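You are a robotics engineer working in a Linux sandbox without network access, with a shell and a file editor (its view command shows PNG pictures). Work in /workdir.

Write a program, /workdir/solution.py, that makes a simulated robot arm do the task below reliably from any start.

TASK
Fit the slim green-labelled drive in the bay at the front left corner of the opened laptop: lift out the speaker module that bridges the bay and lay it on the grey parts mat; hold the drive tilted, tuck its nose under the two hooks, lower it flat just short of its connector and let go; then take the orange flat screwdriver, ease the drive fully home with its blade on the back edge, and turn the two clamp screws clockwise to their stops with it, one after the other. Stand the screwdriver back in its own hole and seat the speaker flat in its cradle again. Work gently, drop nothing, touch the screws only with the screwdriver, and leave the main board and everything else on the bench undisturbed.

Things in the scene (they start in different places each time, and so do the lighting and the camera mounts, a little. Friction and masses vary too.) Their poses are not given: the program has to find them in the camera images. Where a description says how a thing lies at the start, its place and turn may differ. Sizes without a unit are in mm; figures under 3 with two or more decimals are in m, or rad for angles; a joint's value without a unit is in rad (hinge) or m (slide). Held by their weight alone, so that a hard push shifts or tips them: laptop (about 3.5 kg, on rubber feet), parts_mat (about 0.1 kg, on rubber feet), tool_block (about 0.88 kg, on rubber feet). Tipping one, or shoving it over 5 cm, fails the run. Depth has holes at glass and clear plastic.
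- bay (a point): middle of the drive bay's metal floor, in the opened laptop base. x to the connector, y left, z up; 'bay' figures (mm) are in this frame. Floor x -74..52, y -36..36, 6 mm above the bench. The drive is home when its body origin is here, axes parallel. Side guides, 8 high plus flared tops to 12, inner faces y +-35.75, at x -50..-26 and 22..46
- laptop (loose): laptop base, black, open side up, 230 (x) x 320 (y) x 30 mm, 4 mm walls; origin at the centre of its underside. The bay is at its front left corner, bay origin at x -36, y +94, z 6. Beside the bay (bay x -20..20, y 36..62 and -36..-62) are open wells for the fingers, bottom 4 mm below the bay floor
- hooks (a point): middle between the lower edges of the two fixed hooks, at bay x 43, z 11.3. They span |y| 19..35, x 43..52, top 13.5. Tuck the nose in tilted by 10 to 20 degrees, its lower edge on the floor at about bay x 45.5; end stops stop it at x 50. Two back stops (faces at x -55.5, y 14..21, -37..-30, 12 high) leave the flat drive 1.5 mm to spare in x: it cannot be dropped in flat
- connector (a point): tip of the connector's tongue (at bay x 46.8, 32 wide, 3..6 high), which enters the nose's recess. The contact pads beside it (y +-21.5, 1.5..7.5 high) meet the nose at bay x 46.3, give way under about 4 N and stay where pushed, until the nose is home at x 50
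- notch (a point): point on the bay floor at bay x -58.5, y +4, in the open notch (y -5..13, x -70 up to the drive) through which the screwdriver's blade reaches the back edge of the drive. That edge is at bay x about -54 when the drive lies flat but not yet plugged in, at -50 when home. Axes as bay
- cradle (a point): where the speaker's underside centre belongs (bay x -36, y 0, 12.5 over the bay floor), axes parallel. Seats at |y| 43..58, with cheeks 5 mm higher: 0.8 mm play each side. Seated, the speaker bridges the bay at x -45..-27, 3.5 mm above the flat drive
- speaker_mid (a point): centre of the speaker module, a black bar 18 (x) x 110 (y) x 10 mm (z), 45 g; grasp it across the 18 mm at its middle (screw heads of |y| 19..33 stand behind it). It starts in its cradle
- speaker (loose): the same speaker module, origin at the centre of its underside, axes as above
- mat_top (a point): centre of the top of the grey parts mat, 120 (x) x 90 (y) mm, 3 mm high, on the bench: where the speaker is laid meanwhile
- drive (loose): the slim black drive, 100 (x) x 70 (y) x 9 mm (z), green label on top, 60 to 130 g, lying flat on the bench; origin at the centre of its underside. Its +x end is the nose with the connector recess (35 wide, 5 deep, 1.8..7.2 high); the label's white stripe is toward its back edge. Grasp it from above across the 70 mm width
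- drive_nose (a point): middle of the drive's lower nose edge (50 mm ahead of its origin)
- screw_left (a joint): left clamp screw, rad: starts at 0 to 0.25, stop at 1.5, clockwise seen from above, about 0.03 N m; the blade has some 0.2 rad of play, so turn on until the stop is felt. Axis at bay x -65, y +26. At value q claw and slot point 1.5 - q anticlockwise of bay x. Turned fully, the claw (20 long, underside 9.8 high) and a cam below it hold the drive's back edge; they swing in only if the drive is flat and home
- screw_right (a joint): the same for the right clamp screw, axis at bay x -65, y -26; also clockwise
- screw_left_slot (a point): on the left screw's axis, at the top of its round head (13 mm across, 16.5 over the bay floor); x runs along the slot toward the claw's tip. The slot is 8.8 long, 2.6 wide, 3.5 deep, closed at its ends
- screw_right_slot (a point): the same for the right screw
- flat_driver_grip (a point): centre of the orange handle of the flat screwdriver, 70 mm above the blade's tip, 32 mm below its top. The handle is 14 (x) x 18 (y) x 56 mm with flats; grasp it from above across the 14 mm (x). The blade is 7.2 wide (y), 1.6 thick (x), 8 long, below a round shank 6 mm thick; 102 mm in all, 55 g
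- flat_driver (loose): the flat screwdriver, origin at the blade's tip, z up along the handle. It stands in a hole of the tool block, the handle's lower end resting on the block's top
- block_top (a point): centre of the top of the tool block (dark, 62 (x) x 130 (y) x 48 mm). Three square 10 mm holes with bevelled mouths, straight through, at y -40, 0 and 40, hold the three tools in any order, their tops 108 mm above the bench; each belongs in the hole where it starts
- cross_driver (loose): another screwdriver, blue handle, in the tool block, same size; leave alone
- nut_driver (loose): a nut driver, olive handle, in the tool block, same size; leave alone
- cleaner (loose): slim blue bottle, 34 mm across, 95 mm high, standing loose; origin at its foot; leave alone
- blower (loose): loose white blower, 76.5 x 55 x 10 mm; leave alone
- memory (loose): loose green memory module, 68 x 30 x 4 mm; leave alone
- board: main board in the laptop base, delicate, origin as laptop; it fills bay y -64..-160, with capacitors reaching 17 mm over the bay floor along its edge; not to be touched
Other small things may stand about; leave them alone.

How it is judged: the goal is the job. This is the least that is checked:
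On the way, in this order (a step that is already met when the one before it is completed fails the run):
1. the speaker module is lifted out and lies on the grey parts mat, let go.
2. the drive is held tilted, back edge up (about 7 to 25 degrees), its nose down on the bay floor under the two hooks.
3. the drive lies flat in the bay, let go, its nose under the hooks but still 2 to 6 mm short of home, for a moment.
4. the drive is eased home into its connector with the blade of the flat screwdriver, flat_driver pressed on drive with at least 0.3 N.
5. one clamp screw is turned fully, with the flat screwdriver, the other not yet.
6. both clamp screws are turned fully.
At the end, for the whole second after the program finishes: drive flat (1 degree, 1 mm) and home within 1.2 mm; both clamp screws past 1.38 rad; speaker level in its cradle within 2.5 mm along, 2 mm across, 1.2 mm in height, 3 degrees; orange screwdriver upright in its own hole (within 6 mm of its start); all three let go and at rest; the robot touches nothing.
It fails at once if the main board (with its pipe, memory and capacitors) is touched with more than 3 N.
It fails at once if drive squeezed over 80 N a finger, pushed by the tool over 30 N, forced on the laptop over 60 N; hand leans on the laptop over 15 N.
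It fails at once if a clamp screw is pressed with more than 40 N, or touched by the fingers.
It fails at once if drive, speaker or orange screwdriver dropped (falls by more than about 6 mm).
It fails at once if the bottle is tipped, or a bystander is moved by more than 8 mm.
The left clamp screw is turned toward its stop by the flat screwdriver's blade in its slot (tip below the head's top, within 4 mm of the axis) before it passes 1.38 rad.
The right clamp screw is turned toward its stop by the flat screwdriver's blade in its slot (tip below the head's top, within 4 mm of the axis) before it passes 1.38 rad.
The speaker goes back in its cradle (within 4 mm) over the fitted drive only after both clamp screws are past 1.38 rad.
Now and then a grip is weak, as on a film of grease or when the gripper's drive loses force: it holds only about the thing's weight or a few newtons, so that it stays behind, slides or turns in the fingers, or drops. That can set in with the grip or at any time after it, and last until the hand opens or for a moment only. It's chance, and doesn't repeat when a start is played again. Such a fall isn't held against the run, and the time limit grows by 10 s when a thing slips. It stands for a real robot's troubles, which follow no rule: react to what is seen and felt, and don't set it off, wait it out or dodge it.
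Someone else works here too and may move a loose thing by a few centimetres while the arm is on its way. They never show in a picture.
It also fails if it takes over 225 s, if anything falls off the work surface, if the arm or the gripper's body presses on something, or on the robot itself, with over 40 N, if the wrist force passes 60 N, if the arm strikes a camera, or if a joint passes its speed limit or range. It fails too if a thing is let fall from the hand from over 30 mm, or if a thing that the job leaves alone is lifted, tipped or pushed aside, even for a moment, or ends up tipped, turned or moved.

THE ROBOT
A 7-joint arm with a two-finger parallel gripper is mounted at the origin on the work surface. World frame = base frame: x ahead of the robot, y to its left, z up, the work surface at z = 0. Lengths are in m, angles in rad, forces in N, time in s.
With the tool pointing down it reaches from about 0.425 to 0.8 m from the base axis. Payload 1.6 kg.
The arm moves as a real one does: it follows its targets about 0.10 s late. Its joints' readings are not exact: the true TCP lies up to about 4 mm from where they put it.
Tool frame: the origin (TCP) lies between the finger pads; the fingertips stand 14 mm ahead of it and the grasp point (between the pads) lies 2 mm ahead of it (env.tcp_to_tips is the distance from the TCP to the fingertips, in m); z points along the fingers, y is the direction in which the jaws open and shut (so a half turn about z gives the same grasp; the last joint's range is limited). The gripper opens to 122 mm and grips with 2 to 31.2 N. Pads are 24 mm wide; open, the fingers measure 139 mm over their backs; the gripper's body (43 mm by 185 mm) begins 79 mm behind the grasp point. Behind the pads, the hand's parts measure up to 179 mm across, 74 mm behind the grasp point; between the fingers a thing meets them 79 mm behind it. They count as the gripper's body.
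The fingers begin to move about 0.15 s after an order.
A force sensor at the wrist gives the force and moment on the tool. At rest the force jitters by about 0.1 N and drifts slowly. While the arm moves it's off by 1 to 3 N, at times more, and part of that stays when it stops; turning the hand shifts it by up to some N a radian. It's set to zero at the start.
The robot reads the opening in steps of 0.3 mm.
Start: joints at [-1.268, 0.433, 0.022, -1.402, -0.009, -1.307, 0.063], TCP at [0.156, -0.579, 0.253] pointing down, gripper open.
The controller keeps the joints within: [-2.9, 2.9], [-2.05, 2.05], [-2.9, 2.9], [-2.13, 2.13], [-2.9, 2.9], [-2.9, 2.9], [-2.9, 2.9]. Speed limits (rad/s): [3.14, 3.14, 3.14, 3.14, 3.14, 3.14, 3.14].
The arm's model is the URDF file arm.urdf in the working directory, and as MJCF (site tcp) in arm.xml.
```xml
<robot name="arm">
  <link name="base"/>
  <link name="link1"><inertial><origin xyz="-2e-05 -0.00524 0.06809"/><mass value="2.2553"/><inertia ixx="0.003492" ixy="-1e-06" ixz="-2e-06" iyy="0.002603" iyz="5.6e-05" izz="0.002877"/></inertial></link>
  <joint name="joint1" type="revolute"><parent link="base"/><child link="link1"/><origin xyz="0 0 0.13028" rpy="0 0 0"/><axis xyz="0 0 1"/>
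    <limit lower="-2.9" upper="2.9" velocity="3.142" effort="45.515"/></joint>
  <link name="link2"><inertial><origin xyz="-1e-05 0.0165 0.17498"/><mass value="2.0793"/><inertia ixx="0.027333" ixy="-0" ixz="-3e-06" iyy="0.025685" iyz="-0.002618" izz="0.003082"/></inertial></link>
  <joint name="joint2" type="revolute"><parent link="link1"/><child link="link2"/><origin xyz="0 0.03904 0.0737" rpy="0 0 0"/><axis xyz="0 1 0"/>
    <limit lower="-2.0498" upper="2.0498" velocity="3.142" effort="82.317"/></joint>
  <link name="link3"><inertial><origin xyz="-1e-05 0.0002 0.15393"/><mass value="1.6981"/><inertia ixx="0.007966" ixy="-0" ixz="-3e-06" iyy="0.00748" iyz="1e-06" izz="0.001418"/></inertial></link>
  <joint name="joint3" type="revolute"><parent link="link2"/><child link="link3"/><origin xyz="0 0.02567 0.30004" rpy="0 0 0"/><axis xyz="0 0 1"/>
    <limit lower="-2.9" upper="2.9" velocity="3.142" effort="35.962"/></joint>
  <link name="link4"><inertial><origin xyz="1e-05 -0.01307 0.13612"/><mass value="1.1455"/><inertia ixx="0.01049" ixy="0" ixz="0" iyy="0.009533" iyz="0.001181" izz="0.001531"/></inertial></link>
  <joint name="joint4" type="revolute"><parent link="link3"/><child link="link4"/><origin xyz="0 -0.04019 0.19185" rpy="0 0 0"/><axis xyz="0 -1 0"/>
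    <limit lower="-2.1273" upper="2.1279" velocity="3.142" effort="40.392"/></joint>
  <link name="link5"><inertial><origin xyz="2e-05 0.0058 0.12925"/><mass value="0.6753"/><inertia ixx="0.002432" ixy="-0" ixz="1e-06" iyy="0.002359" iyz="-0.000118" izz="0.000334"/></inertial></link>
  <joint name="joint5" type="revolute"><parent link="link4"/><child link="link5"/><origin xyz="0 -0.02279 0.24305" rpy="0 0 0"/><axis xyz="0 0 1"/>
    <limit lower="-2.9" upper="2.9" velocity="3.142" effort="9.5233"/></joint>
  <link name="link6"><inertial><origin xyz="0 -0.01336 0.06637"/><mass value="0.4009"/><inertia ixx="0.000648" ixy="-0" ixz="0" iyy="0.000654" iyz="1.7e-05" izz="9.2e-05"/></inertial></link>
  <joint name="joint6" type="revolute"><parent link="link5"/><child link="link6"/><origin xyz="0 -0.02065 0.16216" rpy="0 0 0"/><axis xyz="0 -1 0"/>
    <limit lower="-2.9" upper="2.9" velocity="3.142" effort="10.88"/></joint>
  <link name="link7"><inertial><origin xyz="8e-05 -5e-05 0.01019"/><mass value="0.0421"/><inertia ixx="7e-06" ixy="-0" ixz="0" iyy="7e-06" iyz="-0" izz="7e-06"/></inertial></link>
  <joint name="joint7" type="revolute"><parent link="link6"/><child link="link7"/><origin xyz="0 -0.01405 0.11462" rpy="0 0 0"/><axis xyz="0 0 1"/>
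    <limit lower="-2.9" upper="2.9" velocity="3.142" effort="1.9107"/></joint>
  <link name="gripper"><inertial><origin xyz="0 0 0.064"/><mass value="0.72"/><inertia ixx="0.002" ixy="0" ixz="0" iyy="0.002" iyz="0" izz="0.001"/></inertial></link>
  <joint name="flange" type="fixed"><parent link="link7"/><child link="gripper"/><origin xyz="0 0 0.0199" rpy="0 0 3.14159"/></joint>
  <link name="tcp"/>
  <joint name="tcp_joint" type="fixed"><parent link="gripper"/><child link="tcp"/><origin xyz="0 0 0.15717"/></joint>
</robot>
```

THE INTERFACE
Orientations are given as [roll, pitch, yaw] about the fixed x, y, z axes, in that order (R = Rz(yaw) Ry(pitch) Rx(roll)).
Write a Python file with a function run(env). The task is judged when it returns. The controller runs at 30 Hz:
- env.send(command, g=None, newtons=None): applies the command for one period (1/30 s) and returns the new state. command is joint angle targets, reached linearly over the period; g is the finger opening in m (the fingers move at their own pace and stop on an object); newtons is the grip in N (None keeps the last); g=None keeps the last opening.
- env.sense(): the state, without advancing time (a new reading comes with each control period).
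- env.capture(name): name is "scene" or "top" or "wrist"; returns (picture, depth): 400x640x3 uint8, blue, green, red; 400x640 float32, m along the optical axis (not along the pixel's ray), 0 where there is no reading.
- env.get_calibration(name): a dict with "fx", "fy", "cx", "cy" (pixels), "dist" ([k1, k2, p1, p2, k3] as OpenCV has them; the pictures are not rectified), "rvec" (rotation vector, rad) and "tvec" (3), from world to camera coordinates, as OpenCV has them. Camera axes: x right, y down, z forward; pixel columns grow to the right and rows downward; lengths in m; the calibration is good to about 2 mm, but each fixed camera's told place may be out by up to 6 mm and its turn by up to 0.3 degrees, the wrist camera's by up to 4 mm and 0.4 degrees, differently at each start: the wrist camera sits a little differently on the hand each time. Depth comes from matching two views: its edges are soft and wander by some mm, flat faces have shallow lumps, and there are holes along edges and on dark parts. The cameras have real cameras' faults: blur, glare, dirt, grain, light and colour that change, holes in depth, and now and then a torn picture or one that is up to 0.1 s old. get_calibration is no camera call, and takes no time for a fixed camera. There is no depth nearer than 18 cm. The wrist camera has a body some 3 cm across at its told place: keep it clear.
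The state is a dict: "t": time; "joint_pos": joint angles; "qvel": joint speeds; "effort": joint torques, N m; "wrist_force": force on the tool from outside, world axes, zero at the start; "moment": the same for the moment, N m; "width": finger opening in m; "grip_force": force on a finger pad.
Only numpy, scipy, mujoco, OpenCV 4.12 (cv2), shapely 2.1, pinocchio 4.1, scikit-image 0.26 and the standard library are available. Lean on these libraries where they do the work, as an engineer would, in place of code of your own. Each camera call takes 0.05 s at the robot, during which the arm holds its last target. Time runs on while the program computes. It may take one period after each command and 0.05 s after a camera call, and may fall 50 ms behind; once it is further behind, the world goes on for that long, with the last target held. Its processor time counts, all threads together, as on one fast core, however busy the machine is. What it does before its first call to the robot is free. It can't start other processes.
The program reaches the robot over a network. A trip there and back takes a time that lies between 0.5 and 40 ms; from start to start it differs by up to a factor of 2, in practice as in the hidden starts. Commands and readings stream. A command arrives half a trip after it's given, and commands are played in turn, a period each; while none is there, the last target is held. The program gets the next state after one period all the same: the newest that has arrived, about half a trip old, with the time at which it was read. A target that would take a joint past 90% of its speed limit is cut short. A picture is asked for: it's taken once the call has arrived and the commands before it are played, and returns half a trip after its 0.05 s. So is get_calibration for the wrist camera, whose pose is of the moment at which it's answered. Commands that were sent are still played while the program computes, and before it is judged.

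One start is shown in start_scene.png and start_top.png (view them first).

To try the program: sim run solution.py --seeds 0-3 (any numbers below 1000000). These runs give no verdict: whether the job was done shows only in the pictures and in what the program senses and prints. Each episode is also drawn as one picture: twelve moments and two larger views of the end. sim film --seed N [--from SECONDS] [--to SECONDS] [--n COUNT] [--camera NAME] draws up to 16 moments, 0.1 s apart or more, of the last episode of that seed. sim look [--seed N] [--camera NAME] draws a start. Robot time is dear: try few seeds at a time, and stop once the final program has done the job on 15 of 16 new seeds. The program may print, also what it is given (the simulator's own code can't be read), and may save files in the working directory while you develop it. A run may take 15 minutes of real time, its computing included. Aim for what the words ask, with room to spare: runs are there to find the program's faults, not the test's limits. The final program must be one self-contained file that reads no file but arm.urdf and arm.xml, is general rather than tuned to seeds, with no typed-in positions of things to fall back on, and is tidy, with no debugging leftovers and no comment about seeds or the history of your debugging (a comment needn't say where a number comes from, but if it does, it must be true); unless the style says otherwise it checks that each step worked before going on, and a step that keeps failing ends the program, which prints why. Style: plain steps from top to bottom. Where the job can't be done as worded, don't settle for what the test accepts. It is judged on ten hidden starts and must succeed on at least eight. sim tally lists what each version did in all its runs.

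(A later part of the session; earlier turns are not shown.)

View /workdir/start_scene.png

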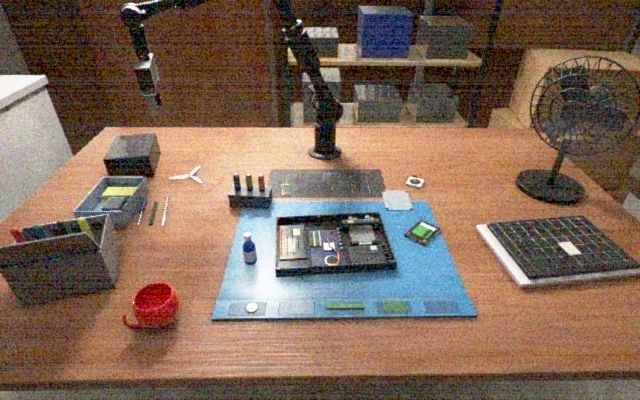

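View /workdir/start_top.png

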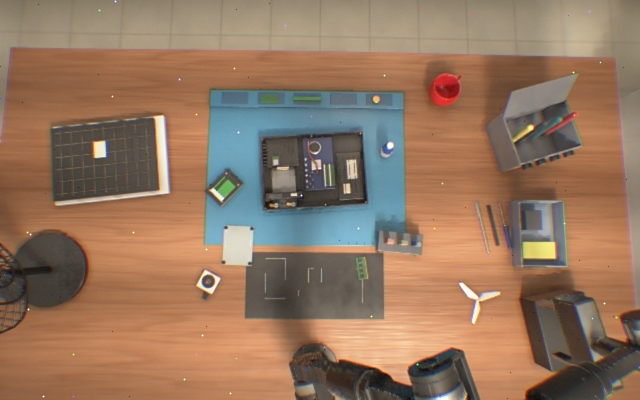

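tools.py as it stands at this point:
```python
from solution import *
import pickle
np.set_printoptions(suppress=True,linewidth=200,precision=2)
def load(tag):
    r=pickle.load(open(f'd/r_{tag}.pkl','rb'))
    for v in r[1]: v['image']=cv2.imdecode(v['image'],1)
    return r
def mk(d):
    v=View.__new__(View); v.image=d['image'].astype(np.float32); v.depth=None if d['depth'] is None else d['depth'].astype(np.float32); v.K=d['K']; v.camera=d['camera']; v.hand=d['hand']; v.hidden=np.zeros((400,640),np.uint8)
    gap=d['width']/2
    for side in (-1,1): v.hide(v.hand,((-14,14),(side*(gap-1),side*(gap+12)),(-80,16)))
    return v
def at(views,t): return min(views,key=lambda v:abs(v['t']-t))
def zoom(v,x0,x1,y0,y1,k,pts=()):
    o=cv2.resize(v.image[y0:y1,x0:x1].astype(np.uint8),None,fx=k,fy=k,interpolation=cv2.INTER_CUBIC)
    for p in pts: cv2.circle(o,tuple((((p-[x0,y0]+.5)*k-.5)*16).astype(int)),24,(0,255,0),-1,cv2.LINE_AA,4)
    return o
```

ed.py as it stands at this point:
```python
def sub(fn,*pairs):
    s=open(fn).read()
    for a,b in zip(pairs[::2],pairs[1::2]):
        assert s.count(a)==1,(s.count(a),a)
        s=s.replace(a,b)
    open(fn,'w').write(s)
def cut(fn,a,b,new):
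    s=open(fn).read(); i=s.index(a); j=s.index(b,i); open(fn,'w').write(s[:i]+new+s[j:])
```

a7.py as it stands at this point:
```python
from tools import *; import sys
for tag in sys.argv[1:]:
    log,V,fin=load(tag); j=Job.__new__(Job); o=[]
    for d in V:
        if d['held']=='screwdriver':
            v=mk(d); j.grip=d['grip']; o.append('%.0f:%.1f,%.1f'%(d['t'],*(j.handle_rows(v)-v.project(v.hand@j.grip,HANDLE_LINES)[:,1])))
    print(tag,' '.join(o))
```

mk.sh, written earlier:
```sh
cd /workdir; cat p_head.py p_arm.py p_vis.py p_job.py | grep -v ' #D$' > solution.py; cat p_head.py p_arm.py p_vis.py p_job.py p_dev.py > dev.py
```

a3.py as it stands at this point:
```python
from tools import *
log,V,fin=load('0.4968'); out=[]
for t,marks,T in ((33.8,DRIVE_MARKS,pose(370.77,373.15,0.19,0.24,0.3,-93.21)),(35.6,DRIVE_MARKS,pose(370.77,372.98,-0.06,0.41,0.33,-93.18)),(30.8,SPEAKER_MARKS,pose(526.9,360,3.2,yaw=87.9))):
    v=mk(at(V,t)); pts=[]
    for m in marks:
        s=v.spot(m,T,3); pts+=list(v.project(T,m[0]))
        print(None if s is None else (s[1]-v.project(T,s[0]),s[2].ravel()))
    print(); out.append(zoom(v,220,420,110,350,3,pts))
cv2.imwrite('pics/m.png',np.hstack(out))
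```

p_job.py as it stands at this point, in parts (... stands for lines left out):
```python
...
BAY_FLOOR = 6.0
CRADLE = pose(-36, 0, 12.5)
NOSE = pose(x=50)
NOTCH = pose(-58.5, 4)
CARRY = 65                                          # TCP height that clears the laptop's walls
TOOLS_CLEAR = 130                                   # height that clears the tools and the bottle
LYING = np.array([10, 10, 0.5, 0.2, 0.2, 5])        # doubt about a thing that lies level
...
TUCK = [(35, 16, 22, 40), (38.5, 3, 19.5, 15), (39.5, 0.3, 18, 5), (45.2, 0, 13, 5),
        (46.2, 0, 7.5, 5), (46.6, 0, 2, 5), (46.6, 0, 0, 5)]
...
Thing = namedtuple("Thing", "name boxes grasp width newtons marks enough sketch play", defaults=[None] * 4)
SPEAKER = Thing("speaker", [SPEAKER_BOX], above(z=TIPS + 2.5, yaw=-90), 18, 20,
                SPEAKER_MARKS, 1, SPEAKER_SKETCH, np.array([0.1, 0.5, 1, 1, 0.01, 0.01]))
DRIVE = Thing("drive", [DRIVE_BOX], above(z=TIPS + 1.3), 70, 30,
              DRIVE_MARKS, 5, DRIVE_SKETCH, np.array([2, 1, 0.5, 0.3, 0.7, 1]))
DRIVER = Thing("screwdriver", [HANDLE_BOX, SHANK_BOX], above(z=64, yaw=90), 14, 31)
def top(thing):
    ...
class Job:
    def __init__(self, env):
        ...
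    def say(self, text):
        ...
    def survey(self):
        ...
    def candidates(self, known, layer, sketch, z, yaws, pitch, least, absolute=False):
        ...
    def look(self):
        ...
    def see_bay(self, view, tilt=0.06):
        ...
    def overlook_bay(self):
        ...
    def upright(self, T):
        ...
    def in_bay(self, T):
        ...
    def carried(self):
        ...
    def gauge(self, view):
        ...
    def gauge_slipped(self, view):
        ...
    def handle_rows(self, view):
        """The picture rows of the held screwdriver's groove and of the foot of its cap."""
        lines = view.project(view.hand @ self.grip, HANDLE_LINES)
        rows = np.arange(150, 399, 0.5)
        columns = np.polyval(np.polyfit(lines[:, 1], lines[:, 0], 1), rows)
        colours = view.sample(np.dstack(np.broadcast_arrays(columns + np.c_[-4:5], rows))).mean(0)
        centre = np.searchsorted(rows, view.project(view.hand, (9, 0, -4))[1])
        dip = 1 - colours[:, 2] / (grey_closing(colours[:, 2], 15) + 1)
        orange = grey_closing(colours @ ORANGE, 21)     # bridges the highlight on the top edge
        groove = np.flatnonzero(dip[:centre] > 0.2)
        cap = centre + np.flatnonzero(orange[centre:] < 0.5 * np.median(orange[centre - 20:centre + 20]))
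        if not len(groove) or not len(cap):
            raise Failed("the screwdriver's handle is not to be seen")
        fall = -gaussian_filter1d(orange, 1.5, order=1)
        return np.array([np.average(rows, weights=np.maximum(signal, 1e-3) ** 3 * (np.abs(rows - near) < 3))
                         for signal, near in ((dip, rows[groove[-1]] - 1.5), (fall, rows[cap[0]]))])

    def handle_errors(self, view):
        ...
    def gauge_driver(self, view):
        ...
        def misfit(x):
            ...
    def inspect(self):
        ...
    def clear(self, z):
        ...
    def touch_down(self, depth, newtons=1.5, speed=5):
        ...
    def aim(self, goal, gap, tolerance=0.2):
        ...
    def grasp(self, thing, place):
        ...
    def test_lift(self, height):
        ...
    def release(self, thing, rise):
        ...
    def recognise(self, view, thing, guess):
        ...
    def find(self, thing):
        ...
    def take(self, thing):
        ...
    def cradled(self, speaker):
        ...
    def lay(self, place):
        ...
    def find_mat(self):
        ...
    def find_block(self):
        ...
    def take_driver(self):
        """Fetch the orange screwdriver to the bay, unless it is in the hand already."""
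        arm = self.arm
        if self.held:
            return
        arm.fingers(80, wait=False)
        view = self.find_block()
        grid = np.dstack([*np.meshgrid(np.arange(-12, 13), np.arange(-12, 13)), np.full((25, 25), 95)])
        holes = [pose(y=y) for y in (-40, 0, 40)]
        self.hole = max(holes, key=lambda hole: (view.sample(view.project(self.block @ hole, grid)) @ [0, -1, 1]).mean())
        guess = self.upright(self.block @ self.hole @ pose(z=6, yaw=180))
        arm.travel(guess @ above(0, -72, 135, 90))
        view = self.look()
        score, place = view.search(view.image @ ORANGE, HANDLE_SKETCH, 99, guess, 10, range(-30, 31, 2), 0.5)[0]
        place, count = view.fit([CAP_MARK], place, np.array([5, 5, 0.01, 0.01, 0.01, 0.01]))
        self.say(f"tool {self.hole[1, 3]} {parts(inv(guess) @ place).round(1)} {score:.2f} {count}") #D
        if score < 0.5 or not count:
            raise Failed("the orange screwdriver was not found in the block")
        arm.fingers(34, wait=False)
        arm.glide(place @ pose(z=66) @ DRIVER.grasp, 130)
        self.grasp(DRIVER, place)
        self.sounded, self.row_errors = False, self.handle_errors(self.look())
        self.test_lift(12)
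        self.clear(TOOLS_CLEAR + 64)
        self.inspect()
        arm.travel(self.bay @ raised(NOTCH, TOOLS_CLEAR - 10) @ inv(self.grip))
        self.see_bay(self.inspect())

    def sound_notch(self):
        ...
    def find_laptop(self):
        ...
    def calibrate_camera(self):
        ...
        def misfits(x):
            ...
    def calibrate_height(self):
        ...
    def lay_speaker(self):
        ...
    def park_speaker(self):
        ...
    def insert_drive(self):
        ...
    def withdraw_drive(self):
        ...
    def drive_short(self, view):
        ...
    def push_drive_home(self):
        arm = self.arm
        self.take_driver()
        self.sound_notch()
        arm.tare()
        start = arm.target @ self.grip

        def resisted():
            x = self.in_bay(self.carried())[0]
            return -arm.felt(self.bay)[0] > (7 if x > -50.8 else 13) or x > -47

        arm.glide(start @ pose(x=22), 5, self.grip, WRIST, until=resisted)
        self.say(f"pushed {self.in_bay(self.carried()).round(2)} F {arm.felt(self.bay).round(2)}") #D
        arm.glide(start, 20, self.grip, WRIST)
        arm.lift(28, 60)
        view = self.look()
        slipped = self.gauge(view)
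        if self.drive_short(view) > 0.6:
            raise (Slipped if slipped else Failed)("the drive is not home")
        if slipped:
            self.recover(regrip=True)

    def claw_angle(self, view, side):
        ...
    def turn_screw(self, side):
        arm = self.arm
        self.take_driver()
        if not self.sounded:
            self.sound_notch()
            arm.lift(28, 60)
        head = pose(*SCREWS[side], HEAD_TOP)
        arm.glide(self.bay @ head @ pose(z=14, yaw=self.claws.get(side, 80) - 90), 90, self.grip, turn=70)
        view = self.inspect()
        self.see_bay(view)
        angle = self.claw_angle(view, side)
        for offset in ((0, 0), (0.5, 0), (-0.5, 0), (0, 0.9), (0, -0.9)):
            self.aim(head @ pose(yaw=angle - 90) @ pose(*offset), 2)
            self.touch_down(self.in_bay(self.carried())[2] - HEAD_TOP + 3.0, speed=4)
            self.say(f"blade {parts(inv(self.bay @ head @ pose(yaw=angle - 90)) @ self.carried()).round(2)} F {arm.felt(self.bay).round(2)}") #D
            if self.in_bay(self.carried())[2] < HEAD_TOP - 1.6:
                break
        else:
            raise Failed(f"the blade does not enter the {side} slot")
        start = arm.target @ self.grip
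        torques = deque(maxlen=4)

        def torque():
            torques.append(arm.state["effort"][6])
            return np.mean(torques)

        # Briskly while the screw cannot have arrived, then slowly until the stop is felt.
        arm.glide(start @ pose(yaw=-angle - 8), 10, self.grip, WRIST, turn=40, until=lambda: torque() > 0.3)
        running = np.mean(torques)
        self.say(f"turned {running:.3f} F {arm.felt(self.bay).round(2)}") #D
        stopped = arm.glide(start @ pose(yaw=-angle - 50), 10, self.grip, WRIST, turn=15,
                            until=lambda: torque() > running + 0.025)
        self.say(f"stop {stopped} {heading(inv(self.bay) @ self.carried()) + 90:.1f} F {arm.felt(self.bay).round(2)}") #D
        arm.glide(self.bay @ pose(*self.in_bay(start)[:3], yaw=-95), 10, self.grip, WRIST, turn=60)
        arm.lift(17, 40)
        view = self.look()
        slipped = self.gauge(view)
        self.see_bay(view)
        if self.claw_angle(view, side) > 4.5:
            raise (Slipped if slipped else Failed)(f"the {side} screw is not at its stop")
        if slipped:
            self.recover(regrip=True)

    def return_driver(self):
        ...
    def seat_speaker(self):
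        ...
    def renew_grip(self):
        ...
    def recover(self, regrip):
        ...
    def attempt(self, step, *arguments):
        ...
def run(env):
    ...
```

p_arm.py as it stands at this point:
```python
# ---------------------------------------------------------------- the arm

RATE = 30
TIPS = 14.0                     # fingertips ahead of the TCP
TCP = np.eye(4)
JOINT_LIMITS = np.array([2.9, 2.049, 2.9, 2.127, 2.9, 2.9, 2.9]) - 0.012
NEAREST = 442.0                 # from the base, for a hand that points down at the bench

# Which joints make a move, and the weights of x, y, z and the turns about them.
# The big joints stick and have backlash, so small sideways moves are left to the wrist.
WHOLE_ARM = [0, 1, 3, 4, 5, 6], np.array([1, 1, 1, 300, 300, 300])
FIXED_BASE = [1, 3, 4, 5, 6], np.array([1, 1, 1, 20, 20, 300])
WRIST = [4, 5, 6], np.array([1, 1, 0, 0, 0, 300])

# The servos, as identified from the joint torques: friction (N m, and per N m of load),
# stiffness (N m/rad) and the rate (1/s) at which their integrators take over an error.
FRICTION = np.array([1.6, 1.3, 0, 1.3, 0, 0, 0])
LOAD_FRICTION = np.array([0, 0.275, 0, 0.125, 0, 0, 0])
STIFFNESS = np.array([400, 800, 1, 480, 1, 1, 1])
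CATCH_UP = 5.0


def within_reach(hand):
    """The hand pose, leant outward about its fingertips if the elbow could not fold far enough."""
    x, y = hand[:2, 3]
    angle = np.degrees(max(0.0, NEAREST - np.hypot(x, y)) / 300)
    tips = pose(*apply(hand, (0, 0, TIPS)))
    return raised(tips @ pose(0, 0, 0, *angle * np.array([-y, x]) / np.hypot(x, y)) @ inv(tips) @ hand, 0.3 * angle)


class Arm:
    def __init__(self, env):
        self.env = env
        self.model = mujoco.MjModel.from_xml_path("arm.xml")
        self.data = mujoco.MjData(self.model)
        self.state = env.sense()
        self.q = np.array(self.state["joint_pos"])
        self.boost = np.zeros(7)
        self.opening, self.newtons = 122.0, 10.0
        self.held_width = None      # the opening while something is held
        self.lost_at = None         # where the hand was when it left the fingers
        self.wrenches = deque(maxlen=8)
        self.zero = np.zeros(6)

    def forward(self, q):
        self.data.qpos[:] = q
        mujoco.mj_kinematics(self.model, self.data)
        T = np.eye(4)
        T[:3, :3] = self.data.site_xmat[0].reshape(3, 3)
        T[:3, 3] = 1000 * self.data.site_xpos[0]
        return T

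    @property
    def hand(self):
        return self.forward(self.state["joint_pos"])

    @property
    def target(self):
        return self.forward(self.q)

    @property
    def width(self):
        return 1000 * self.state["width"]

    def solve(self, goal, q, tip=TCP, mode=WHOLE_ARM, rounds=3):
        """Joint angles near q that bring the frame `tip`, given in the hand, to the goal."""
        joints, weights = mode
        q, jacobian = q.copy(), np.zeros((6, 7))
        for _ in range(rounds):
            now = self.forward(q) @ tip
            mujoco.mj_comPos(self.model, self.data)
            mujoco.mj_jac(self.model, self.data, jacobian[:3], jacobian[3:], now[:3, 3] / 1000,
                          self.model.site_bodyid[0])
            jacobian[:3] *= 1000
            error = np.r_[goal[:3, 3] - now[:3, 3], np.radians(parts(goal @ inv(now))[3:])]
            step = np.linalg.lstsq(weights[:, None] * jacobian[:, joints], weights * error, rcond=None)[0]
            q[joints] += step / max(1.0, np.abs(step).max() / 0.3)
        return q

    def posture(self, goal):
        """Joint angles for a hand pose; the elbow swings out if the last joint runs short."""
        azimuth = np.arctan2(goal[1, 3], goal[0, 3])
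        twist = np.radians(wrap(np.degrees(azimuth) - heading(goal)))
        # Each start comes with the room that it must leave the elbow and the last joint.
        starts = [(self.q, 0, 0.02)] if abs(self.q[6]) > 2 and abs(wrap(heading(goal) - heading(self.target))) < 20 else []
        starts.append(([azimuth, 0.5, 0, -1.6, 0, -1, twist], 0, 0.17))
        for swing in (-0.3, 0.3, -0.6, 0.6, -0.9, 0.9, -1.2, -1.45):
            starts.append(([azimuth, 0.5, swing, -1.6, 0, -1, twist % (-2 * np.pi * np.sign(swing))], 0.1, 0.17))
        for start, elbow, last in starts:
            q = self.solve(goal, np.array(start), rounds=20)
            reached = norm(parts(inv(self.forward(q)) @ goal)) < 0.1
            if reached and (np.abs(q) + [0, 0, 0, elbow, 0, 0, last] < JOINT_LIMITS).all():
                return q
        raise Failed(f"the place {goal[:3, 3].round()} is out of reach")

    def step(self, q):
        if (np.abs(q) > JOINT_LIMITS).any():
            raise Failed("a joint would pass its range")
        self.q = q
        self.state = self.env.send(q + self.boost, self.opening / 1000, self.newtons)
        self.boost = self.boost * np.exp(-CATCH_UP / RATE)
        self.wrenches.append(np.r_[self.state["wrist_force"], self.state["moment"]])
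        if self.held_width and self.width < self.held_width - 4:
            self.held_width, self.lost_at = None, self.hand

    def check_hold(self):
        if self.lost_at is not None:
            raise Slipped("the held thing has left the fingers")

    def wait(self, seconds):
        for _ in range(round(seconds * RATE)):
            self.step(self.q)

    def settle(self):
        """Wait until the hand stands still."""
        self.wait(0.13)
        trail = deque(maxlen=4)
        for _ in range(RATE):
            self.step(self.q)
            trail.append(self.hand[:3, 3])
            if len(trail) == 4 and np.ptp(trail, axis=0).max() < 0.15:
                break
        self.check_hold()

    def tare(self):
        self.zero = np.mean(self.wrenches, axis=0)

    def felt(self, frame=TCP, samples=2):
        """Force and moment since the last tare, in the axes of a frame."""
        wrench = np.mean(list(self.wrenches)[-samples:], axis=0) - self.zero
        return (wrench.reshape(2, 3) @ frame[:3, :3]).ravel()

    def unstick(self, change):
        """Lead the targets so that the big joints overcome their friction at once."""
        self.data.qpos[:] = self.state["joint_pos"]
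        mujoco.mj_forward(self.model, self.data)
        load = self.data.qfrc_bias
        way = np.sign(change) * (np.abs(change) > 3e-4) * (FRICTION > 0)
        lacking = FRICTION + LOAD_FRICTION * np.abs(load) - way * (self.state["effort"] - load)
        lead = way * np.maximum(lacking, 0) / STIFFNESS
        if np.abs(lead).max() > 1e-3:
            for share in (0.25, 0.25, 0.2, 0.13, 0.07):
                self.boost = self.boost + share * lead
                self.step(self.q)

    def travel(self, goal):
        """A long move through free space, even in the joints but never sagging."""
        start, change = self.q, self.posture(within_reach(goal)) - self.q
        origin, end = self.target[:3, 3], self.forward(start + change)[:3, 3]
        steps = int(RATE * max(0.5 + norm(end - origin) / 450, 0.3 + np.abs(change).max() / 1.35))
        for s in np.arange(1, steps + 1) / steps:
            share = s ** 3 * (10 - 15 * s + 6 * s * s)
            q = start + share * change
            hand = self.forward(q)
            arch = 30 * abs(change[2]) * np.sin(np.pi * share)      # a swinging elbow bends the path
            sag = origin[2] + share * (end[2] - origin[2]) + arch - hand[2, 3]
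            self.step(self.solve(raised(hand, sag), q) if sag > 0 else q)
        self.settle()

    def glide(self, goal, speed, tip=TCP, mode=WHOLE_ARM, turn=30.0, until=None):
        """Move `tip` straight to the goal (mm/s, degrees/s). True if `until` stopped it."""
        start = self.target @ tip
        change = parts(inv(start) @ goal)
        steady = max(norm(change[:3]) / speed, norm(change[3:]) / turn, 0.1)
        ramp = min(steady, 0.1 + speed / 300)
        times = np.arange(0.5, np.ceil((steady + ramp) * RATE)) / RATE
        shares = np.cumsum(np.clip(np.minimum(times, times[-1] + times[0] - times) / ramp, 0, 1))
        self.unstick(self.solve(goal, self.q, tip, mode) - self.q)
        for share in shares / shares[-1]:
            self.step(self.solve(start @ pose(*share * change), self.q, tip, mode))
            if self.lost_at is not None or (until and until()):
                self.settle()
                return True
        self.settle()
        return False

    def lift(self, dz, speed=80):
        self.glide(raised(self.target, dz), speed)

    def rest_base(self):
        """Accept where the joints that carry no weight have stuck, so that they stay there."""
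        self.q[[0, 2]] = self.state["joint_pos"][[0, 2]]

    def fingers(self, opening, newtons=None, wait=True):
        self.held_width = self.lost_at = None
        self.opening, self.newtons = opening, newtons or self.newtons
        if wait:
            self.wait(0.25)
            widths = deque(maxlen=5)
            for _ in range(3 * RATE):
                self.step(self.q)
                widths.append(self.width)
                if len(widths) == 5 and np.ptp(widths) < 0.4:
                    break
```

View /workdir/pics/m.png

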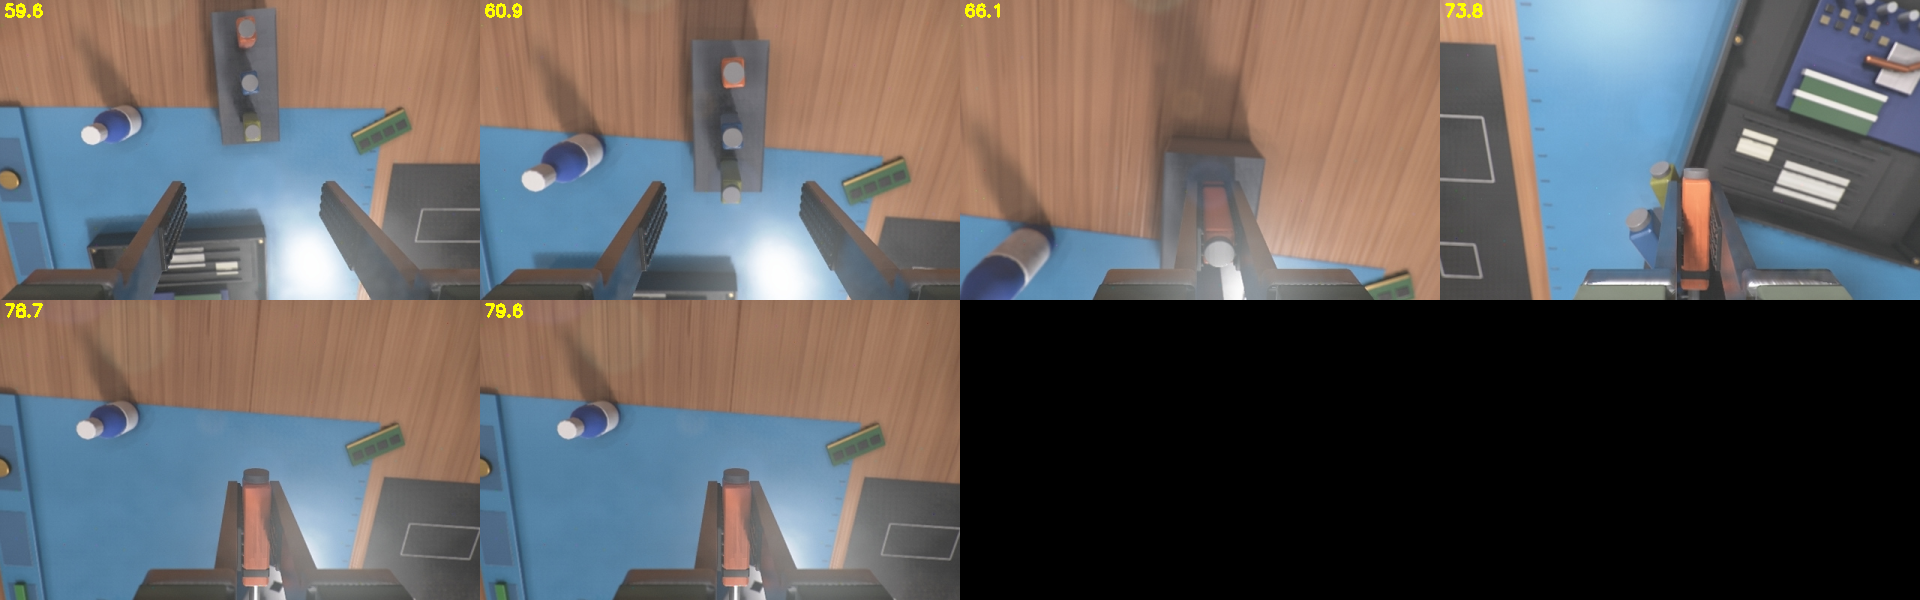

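```bash
cd /workdir; cat > a11.py <<'E'
from tools import *; import sys,glob
import matplotlib; matplotlib.use('Agg'); import matplotlib.pyplot as plt
tags=[f[4:-4] for f in sorted(glob.glob('d/r_*.pkl'))]
fig,ax=plt.subplots(4,4,figsize=(20,12)); ims=[]
for a,tag in zip(ax.ravel(),tags):
    log,V,fin=load(tag); D=[d for d in V if d['held']=='screwdriver']
    o=[]
    for k,d in enumerate(D):
        v=mk(d); lines=v.project(v.hand@d['grip'],HANDLE_LINES); rows=np.arange(150,399,.5)
        columns = np.polyval(np.polyfit(lines[:, 1], lines[:, 0], 1), rows)
        colours = v.sample(np.dstack(np.broadcast_arrays(columns + np.c_[-4:5], rows))).mean(0)
        dip = 1 - colours[:, 2] / (grey_closing(colours[:, 2], 15) + 1)
        centre = np.searchsorted(rows, v.project(v.hand, (9, 0, -4))[1])
        g=np.abs(rows-lines[0,1])<5
        other=(rows>lines[0,1]+6)&(np.arange(len(rows))<centre)
        o.append('%.2f/%.2f'%(dip[g].max(),dip[other].max()))
        if k<2:
            a.plot(rows-lines[0,1],colours[:,2],'r',alpha=1-k*.6); a.plot(rows-lines[0,1],colours@ORANGE,'k',alpha=1-k*.6); a.axvline(lines[1,1]-lines[0,1]); a.axvline(0)
        if k==0: ims.append(zoom(v,290,390,210,380,2))
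    a.set_title(tag); print(tag,' '.join(o))
plt.tight_layout(); plt.savefig('pics/m.png',dpi=80); cv2.imwrite('pics/n.png',np.vstack([np.hstack((ims+[ims[0]*0]*16)[i:i+8]) for i in (0,8)]))
E
python3 a11.py
```

View /workdir/pics/m.png

View /workdir/pics/n.png

```text
Traceback (most recent call last):
  File "/workdir/a11.py", line 2, in <module>
    import matplotlib; matplotlib.use('Agg'); import matplotlib.pyplot as plt
    ^^^^^^^^^^^^^^^^^
ModuleNotFoundError: No module named 'matplotlib'
```

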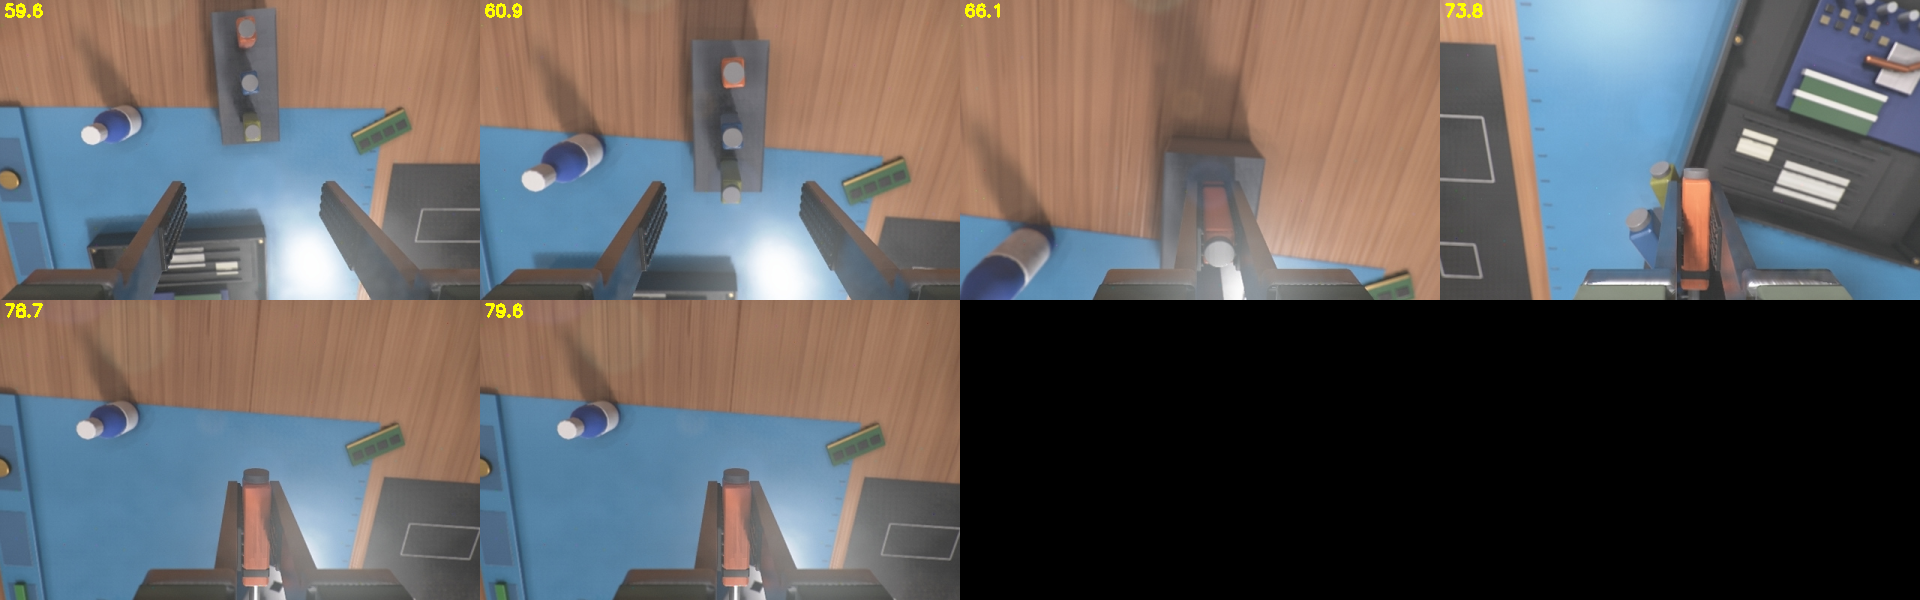

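```text
The path /workdir/pics/n.png does not exist. Please provide a valid path.
```

```bash
cd /workdir; cat > a11.py <<'E'
from tools import *; import sys,glob
tags=[f[4:-4] for f in sorted(glob.glob('d/r_*.pkl'))]
ims=[];P=[]
for tag in tags:
    log,V,fin=load(tag); D=[d for d in V if d['held']=='screwdriver']
    if not D: continue
    o=[]; p=np.full((260,400,3),255,np.uint8)
    for k,d in enumerate(D):
        v=mk(d); lines=v.project(v.hand@d['grip'],HANDLE_LINES); rows=np.arange(150,399,.5)
        columns = np.polyval(np.polyfit(lines[:, 1], lines[:, 0], 1), rows)
        colours = v.sample(np.dstack(np.broadcast_arrays(columns + np.c_[-4:5], rows))).mean(0)
        dip = 1 - colours[:, 2] / (grey_closing(colours[:, 2], 15) + 1)
        centre = np.searchsorted(rows, v.project(v.hand, (9, 0, -4))[1])
        g=np.abs(rows-lines[0,1])<5
        other=(rows>lines[0,1]+6)&(np.arange(len(rows))<centre)
        o.append('%.2f/%.2f'%(dip[g].max(),dip[other].max()))
        if k in(0,2):
            for s,c in((colours[:,2],(0,0,255) if k==0 else (200,200,255)),(colours@ORANGE+20,(0,0,0) if k==0 else (180,180,180))):
                cv2.polylines(p,[np.c_[(rows-lines[0,1])*3+60,259-s].astype(np.int32)],0,c)
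            for l in lines[:,1]-lines[0,1]: cv2.line(p,(int(l*3+60),0),(int(l*3+60),260),(255,150,0))
        if k==0: ims.append(zoom(v,290,390,210,380,2))
    cv2.putText(p,tag,(4,16),0,.55,(0,0,0),1);P.append(p); print(tag,' '.join(o))
cv2.imwrite('pics/m.png',np.vstack([np.vstack([np.hstack((P+[P[0]*0]*16)[i:i+4]) for i in (0,4,8,12)]),np.vstack([np.hstack((ims+[ims[0]*0]*16)[i:i+8]) for i in (0,8)])]))
E
python3 a11.py
```

View /workdir/pics/m.png

```text
0.4781 0.44/0.01 0.48/0.01 0.46/0.01 0.63/0.01 0.52/0.01 0.50/0.01 0.47/0.01 0.55/0.01 0.65/0.01 0.63/0.01 0.62/0.01 0.62/0.01 0.62/0.01 0.38/0.06 0.56/0.01 0.53/0.01 0.52/0.01 0.52/0.01 0.58/0.01 0.60/0.02 0.45/0.01
0.4824 0.48/0.01 0.49/0.02 0.61/0.01 0.53/0.01 0.51/0.01 0.49/0.01 0.55/0.01 0.59/0.01 0.57/0.01 0.55/0.01 0.55/0.01 0.50/0.02 0.54/0.01 0.53/0.01 0.52/0.01 0.55/0.01 0.57/0.01 0.44/0.02
0.4916 0.35/0.02 0.45/0.02 0.50/0.02 0.62/0.01 0.56/0.01 0.54/0.01 0.48/0.01 0.59/0.01 0.61/0.01 0.58/0.01 0.57/0.01 0.58/0.02 0.38/0.04 0.55/0.01 0.56/0.01 0.53/0.01 0.54/0.03 0.55/0.02 0.47/0.03
0.4967 0.49/0.01 0.54/0.01 0.57/0.01 0.53/0.01 0.43/0.03 0.40/0.01 0.36/0.01 0.46/0.01 0.59/0.02 0.53/0.01 0.51/0.01 0.25/0.01 0.41/0.02 0.42/0.02 0.42/0.02 0.54/0.01 0.66/0.01 0.53/0.01
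0.4974 0.58/0.01 0.64/0.02 0.63/0.03 0.51/0.03 0.47/0.03 0.43/0.03 0.49/0.02 0.62/0.04 0.64/0.03 0.65/0.03 0.34/0.03 0.47/0.03 0.47/0.03 0.44/0.02 0.58/0.04 0.64/0.01 0.63/0.01
0.4980 0.53/0.01 0.63/0.01 0.62/0.01 0.61/0.02 0.57/0.01 0.49/0.02 0.43/0.02 0.56/0.01 0.65/0.03 0.66/0.02 0.65/0.02 0.67/0.03 0.44/0.01 0.48/0.02 0.53/0.01 0.48/0.02 0.62/0.01 0.69/0.01 0.63/0.01
0.4994 0.36/0.01 0.47/0.01 0.50/0.02 0.59/0.01 0.49/0.01 0.46/0.02 0.41/0.01 0.51/0.01 0.60/0.01 0.56/0.01 0.56/0.01 0.56/0.01 0.56/0.01 0.57/0.01 0.54/0.01 0.53/0.01 0.52/0.01 0.53/0.01 0.59/0.02 0.46/0.02
0.5021 0.48/0.02 0.51/0.01 0.53/0.01 0.65/0.01 0.58/0.01 0.56/0.01 0.53/0.01 0.60/0.01 0.64/0.00 0.62/0.01 0.60/0.01 0.61/0.01 0.43/0.03 0.58/0.01 0.58/0.01 0.55/0.01 0.56/0.01 0.56/0.02 0.58/0.01 0.53/0.01
0.5028 0.44/0.02 0.52/0.02 0.49/0.01 0.45/0.01 0.39/0.01 0.37/0.01 0.45/0.01 0.52/0.01 0.52/0.01 0.49/0.01 0.52/0.01 0.35/0.02 0.43/0.01 0.42/0.01 0.41/0.01 0.46/0.01 0.54/0.02 0.56/0.03
0.5033 0.26/0.01 0.28/0.01 0.60/0.01 0.55/0.01 0.52/0.01 0.34/0.01 0.37/0.01 0.40/0.01 0.40/0.01 0.39/0.01 0.39/0.01 0.40/0.00 0.32/0.02 0.45/0.01 0.42/0.01 0.43/0.01 0.42/0.02 0.41/0.01 0.40/0.01
0.5047 0.47/0.01 0.52/0.02 0.57/0.01 0.59/0.02 0.44/0.01 0.41/0.01 0.34/0.02 0.48/0.02 0.61/0.01 0.61/0.03 0.54/0.01 0.32/0.07 0.40/0.03 0.41/0.02 0.40/0.03 0.52/0.03 0.60/0.02 0.59/0.01
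0.5051 0.36/0.03 0.43/0.04 0.56/0.03 0.42/0.03 0.39/0.08 0.35/0.06 0.47/0.04 0.56/0.04 0.48/0.06 0.50/0.02 0.45/0.04 0.23/0.02 0.40/0.04 0.41/0.06 0.36/0.04 0.40/0.04 0.37/0.05 0.55/0.04 0.36/0.03
0.5098 0.17/0.01 0.01/0.01 0.05/0.01 0.06/0.01
```

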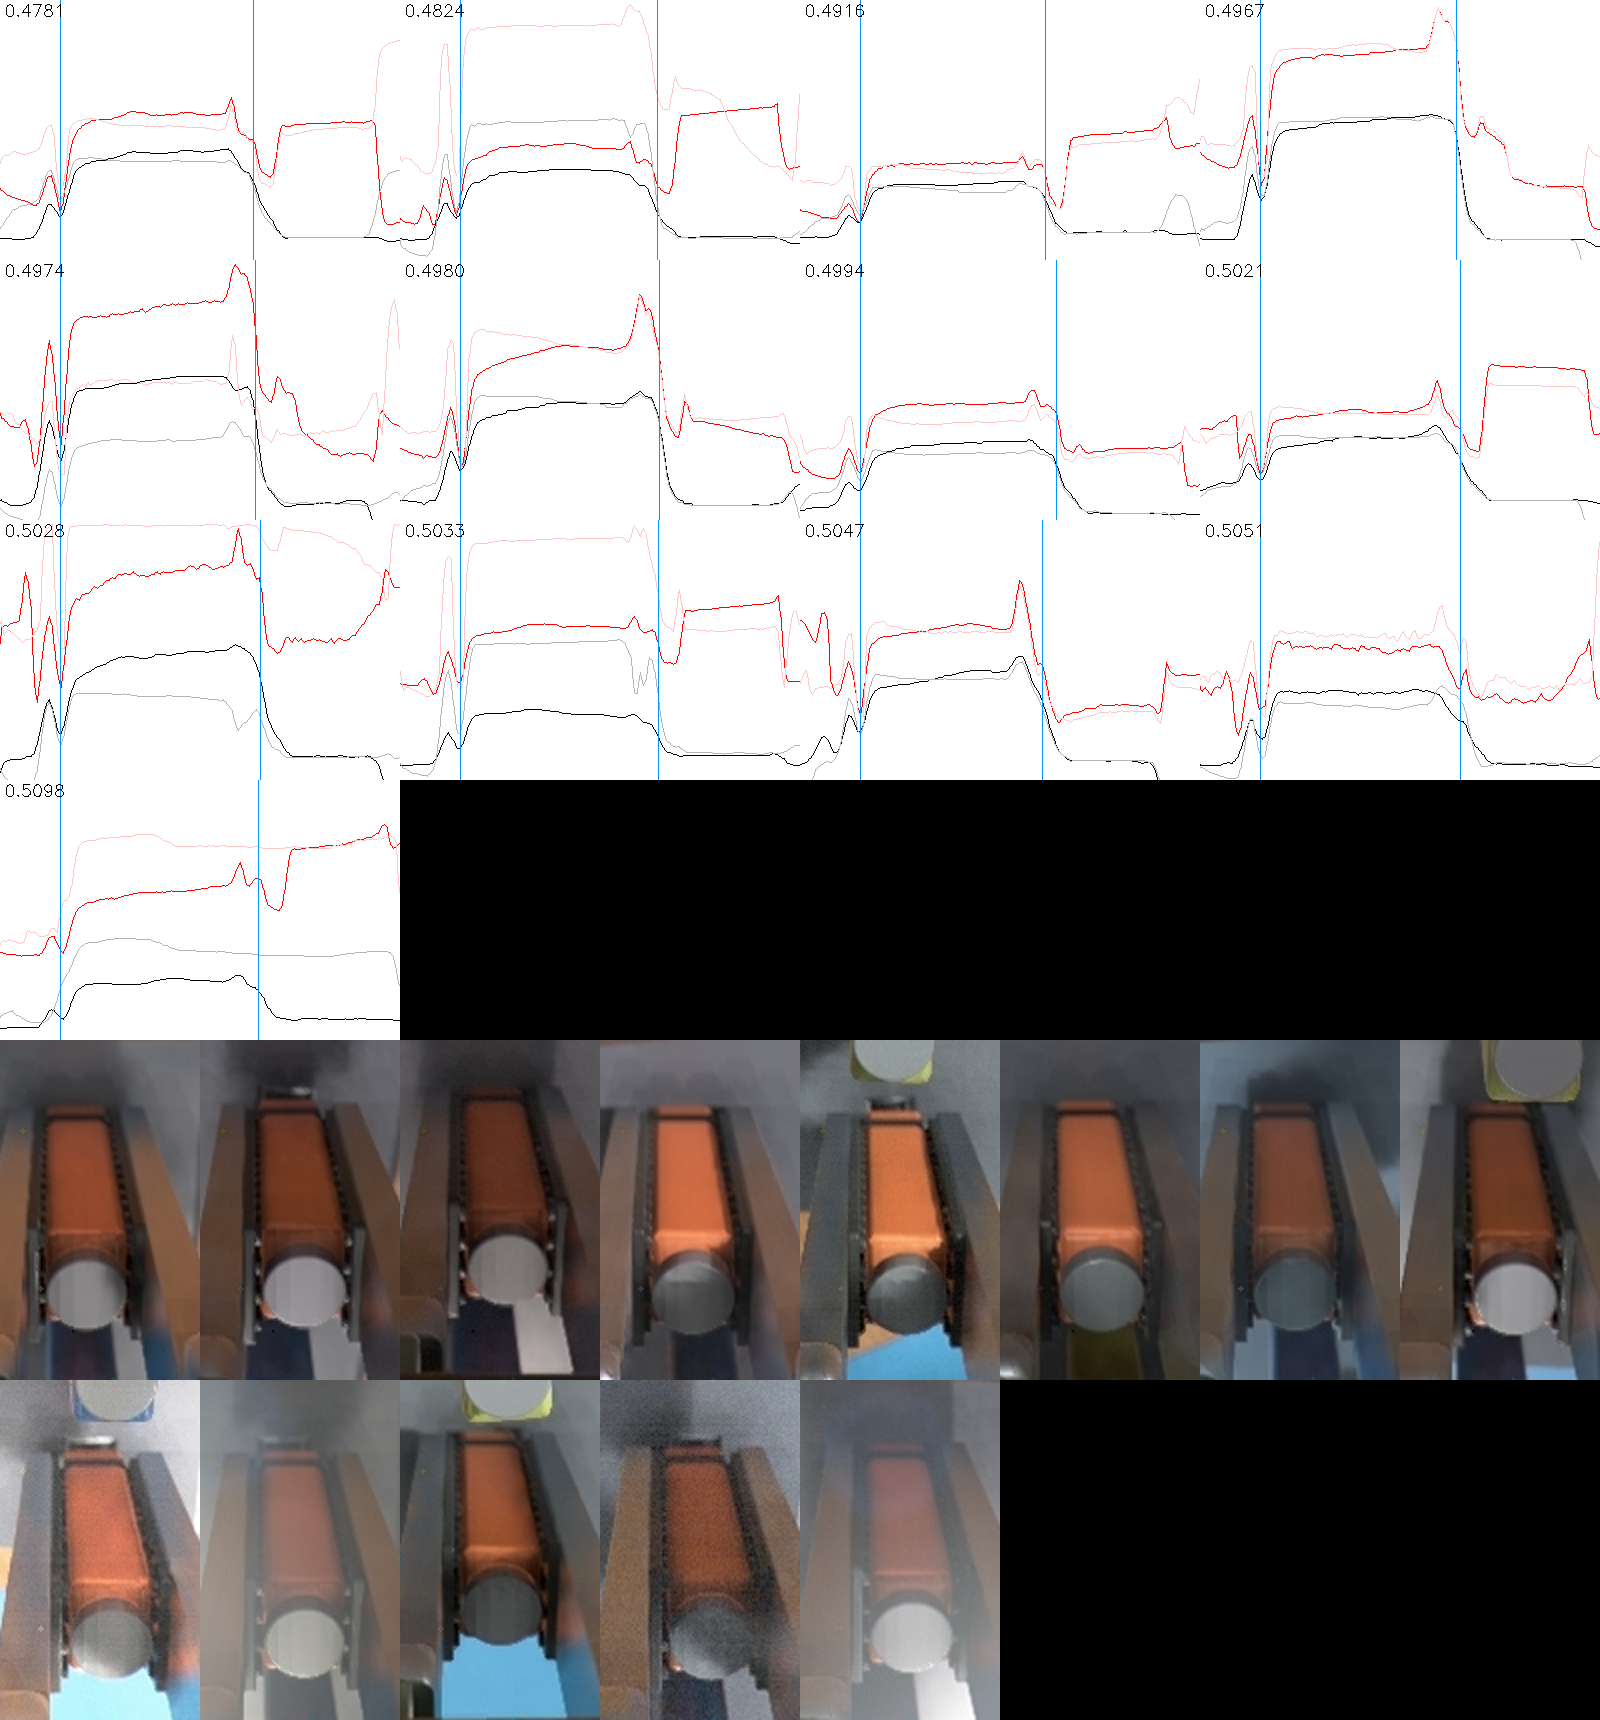

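```bash
cd /workdir; cat > e1.py <<'E'
from ed import *
sub('p_job.py','groove = np.flatnonzero(dip[:centre] > 0.2)','groove = np.flatnonzero(dip[:centre] > 0.12)')
sub('p_job.py','''        """Fetch the orange screwdriver to the bay, unless it is in the hand already."""
        arm = self.arm
        if self.held:
            return
''','''        """Grasp the orange screwdriver in the block."""
        arm = self.arm
''')
sub('p_job.py','''        self.sounded, self.row_errors = False, self.handle_errors(self.look())
        self.test_lift(12)
        self.clear(TOOLS_CLEAR + 64)
        self.inspect()
        arm.travel(self.bay @ raised(NOTCH, TOOLS_CLEAR - 10) @ inv(self.grip))
        self.see_bay(self.inspect())
''','''        self.sounded, self.row_errors = False, np.zeros(2)
        self.row_errors = self.handle_errors(self.look())
        self.test_lift(12)

    def fetch_driver(self):
        """Bring the orange screwdriver over the bay, unless it is there already."""
        if not self.held:
            self.take_driver()
        if norm(self.in_bay(self.carried())[:2]) > 100:
            self.clear(TOOLS_CLEAR + self.grip[2, 3])
            self.inspect()
            self.arm.travel(self.bay @ raised(NOTCH, TOOLS_CLEAR - 10) @ inv(self.grip))
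            self.see_bay(self.inspect())
''')
sub('p_job.py','''        self.take_driver()
        self.sound_notch()
''','''        self.fetch_driver()
        self.sound_notch()
''')
sub('p_job.py','''        self.take_driver()
        if not self.sounded:''','''        self.fetch_driver()
        if not self.sounded:''')
sub('p_arm.py','''    def check_hold(self):''','''    def advance(self, q):
        """One step of a move. If the hand runs into something, it goes back the way it came."""
        self.path.append(self.q)
        self.step(q)
        if norm(self.state["wrist_force"]) > COLLISION:
            while self.path:
                self.step(self.path.pop())
            self.settle()
            raise Failed("the hand has run into something")

    def check_hold(self):''')
sub('p_arm.py','self.step(self.solve(raised(hand, sag), q) if sag > 0 else q)','self.advance(self.solve(raised(hand, sag), q) if sag > 0 else q)')
sub('p_arm.py','self.step(self.solve(start @ pose(*share * change), self.q, tip, mode))','self.advance(self.solve(start @ pose(*share * change), self.q, tip, mode))')
sub('p_arm.py','''        self.wrenches = deque(maxlen=8)
''','''        self.path = deque(maxlen=12)
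        self.wrenches = deque(maxlen=8)
''')
sub('p_arm.py','''NEAREST = 442.0 ''','''COLLISION = 22.0                # N at the wrist
NEAREST = 442.0 ''')
E
python3 e1.py; sh mk.sh; python3 - <<'E'
from tools import *; import glob
for f in sorted(glob.glob('d/r_*.pkl')):
    log,V,fin=pickle.load(open(f,'rb')); F=np.array([norm(s['wrist_force']) for _,s,_ in log]); i=F.argmax(); print(f,F.max().round(1),log[i][1]['t'])
E
python3 a7.py 0.5051 0.5033 0.4967 0.5047
```

```text
d/r_0.4781.pkl 8.0 134.2917
d/r_0.4824.pkl 9.3 82.2833
d/r_0.4916.pkl 8.9 79.9583
d/r_0.4967.pkl 9.5 2.3833
d/r_0.4974.pkl 12.5 81.5083
d/r_0.4980.pkl 7.2 82.8917
d/r_0.4994.pkl 10.7 89.1
d/r_0.5021.pkl 8.0 40.4833
d/r_0.5028.pkl 12.4 89.4667
d/r_0.5033.pkl 9.6 83.3833
d/r_0.5047.pkl 16.3 165.25
d/r_0.5051.pkl 10.8 81.3167
d/r_0.5098.pkl 36.5 72.3917
0.5051 67:0.6,2.8 69:0.9,2.5 72:1.0,3.0 74:1.1,3.1 75:1.1,2.8 78:0.2,1.6 84:0.3,1.4 86:0.2,1.4 87:0.3,1.5 88:0.3,1.4 88:0.2,1.5 97:0.5,1.3 100:0.2,1.4 101:0.2,1.6 102:0.4,1.6 103:0.4,1.4 111:0.2,1.5 115:0.2,1.4 118:0.2,1.3
0.5033 69:-0.2,0.1 71:-0.0,-0.1 74:-0.1,0.0 76:-0.1,-0.0 77:-0.1,0.0 80:-1.1,-2.0 86:-0.5,-1.3 88:-0.4,-1.3 89:-0.5,-1.3 90:-0.4,-1.3 91:-0.4,-1.3 91:-0.4,-1.2 100:-0.2,-0.7 103:-0.4,-1.3 104:-0.4,-1.2 105:-0.5,-1.2 113:-0.4,-0.7 117:-0.4,-1.0 120:-0.4,-1.1
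0.4967 67:0.7,1.7 69:0.8,1.6 71:0.9,1.5 74:0.9,2.5 76:1.1,1.9 77:1.2,1.9 81:0.6,0.9 86:0.2,0.2 88:-0.0,0.4 89:0.0,0.6 90:0.1,0.7 99:0.8,0.6 101:0.1,0.5 102:0.2,0.5 103:0.2,0.6 112:0.1,0.6 115:-0.0,0.1 119:0.1,-0.4
0.5047 81:-0.1,2.1 82:-0.1,1.6 84:0.1,1.3 87:0.2,1.9 89:0.1,1.5 90:0.1,1.8 94:-0.4,1.5 99:-0.1,1.2 101:-0.1,1.5 102:-0.2,1.3 103:-0.1,1.5 112:0.2,1.5 115:-0.0,1.3 116:-0.1,1.3 117:-0.1,1.4 126:-0.2,1.4 130:-0.1,0.6 133:-0.2,0.4
```

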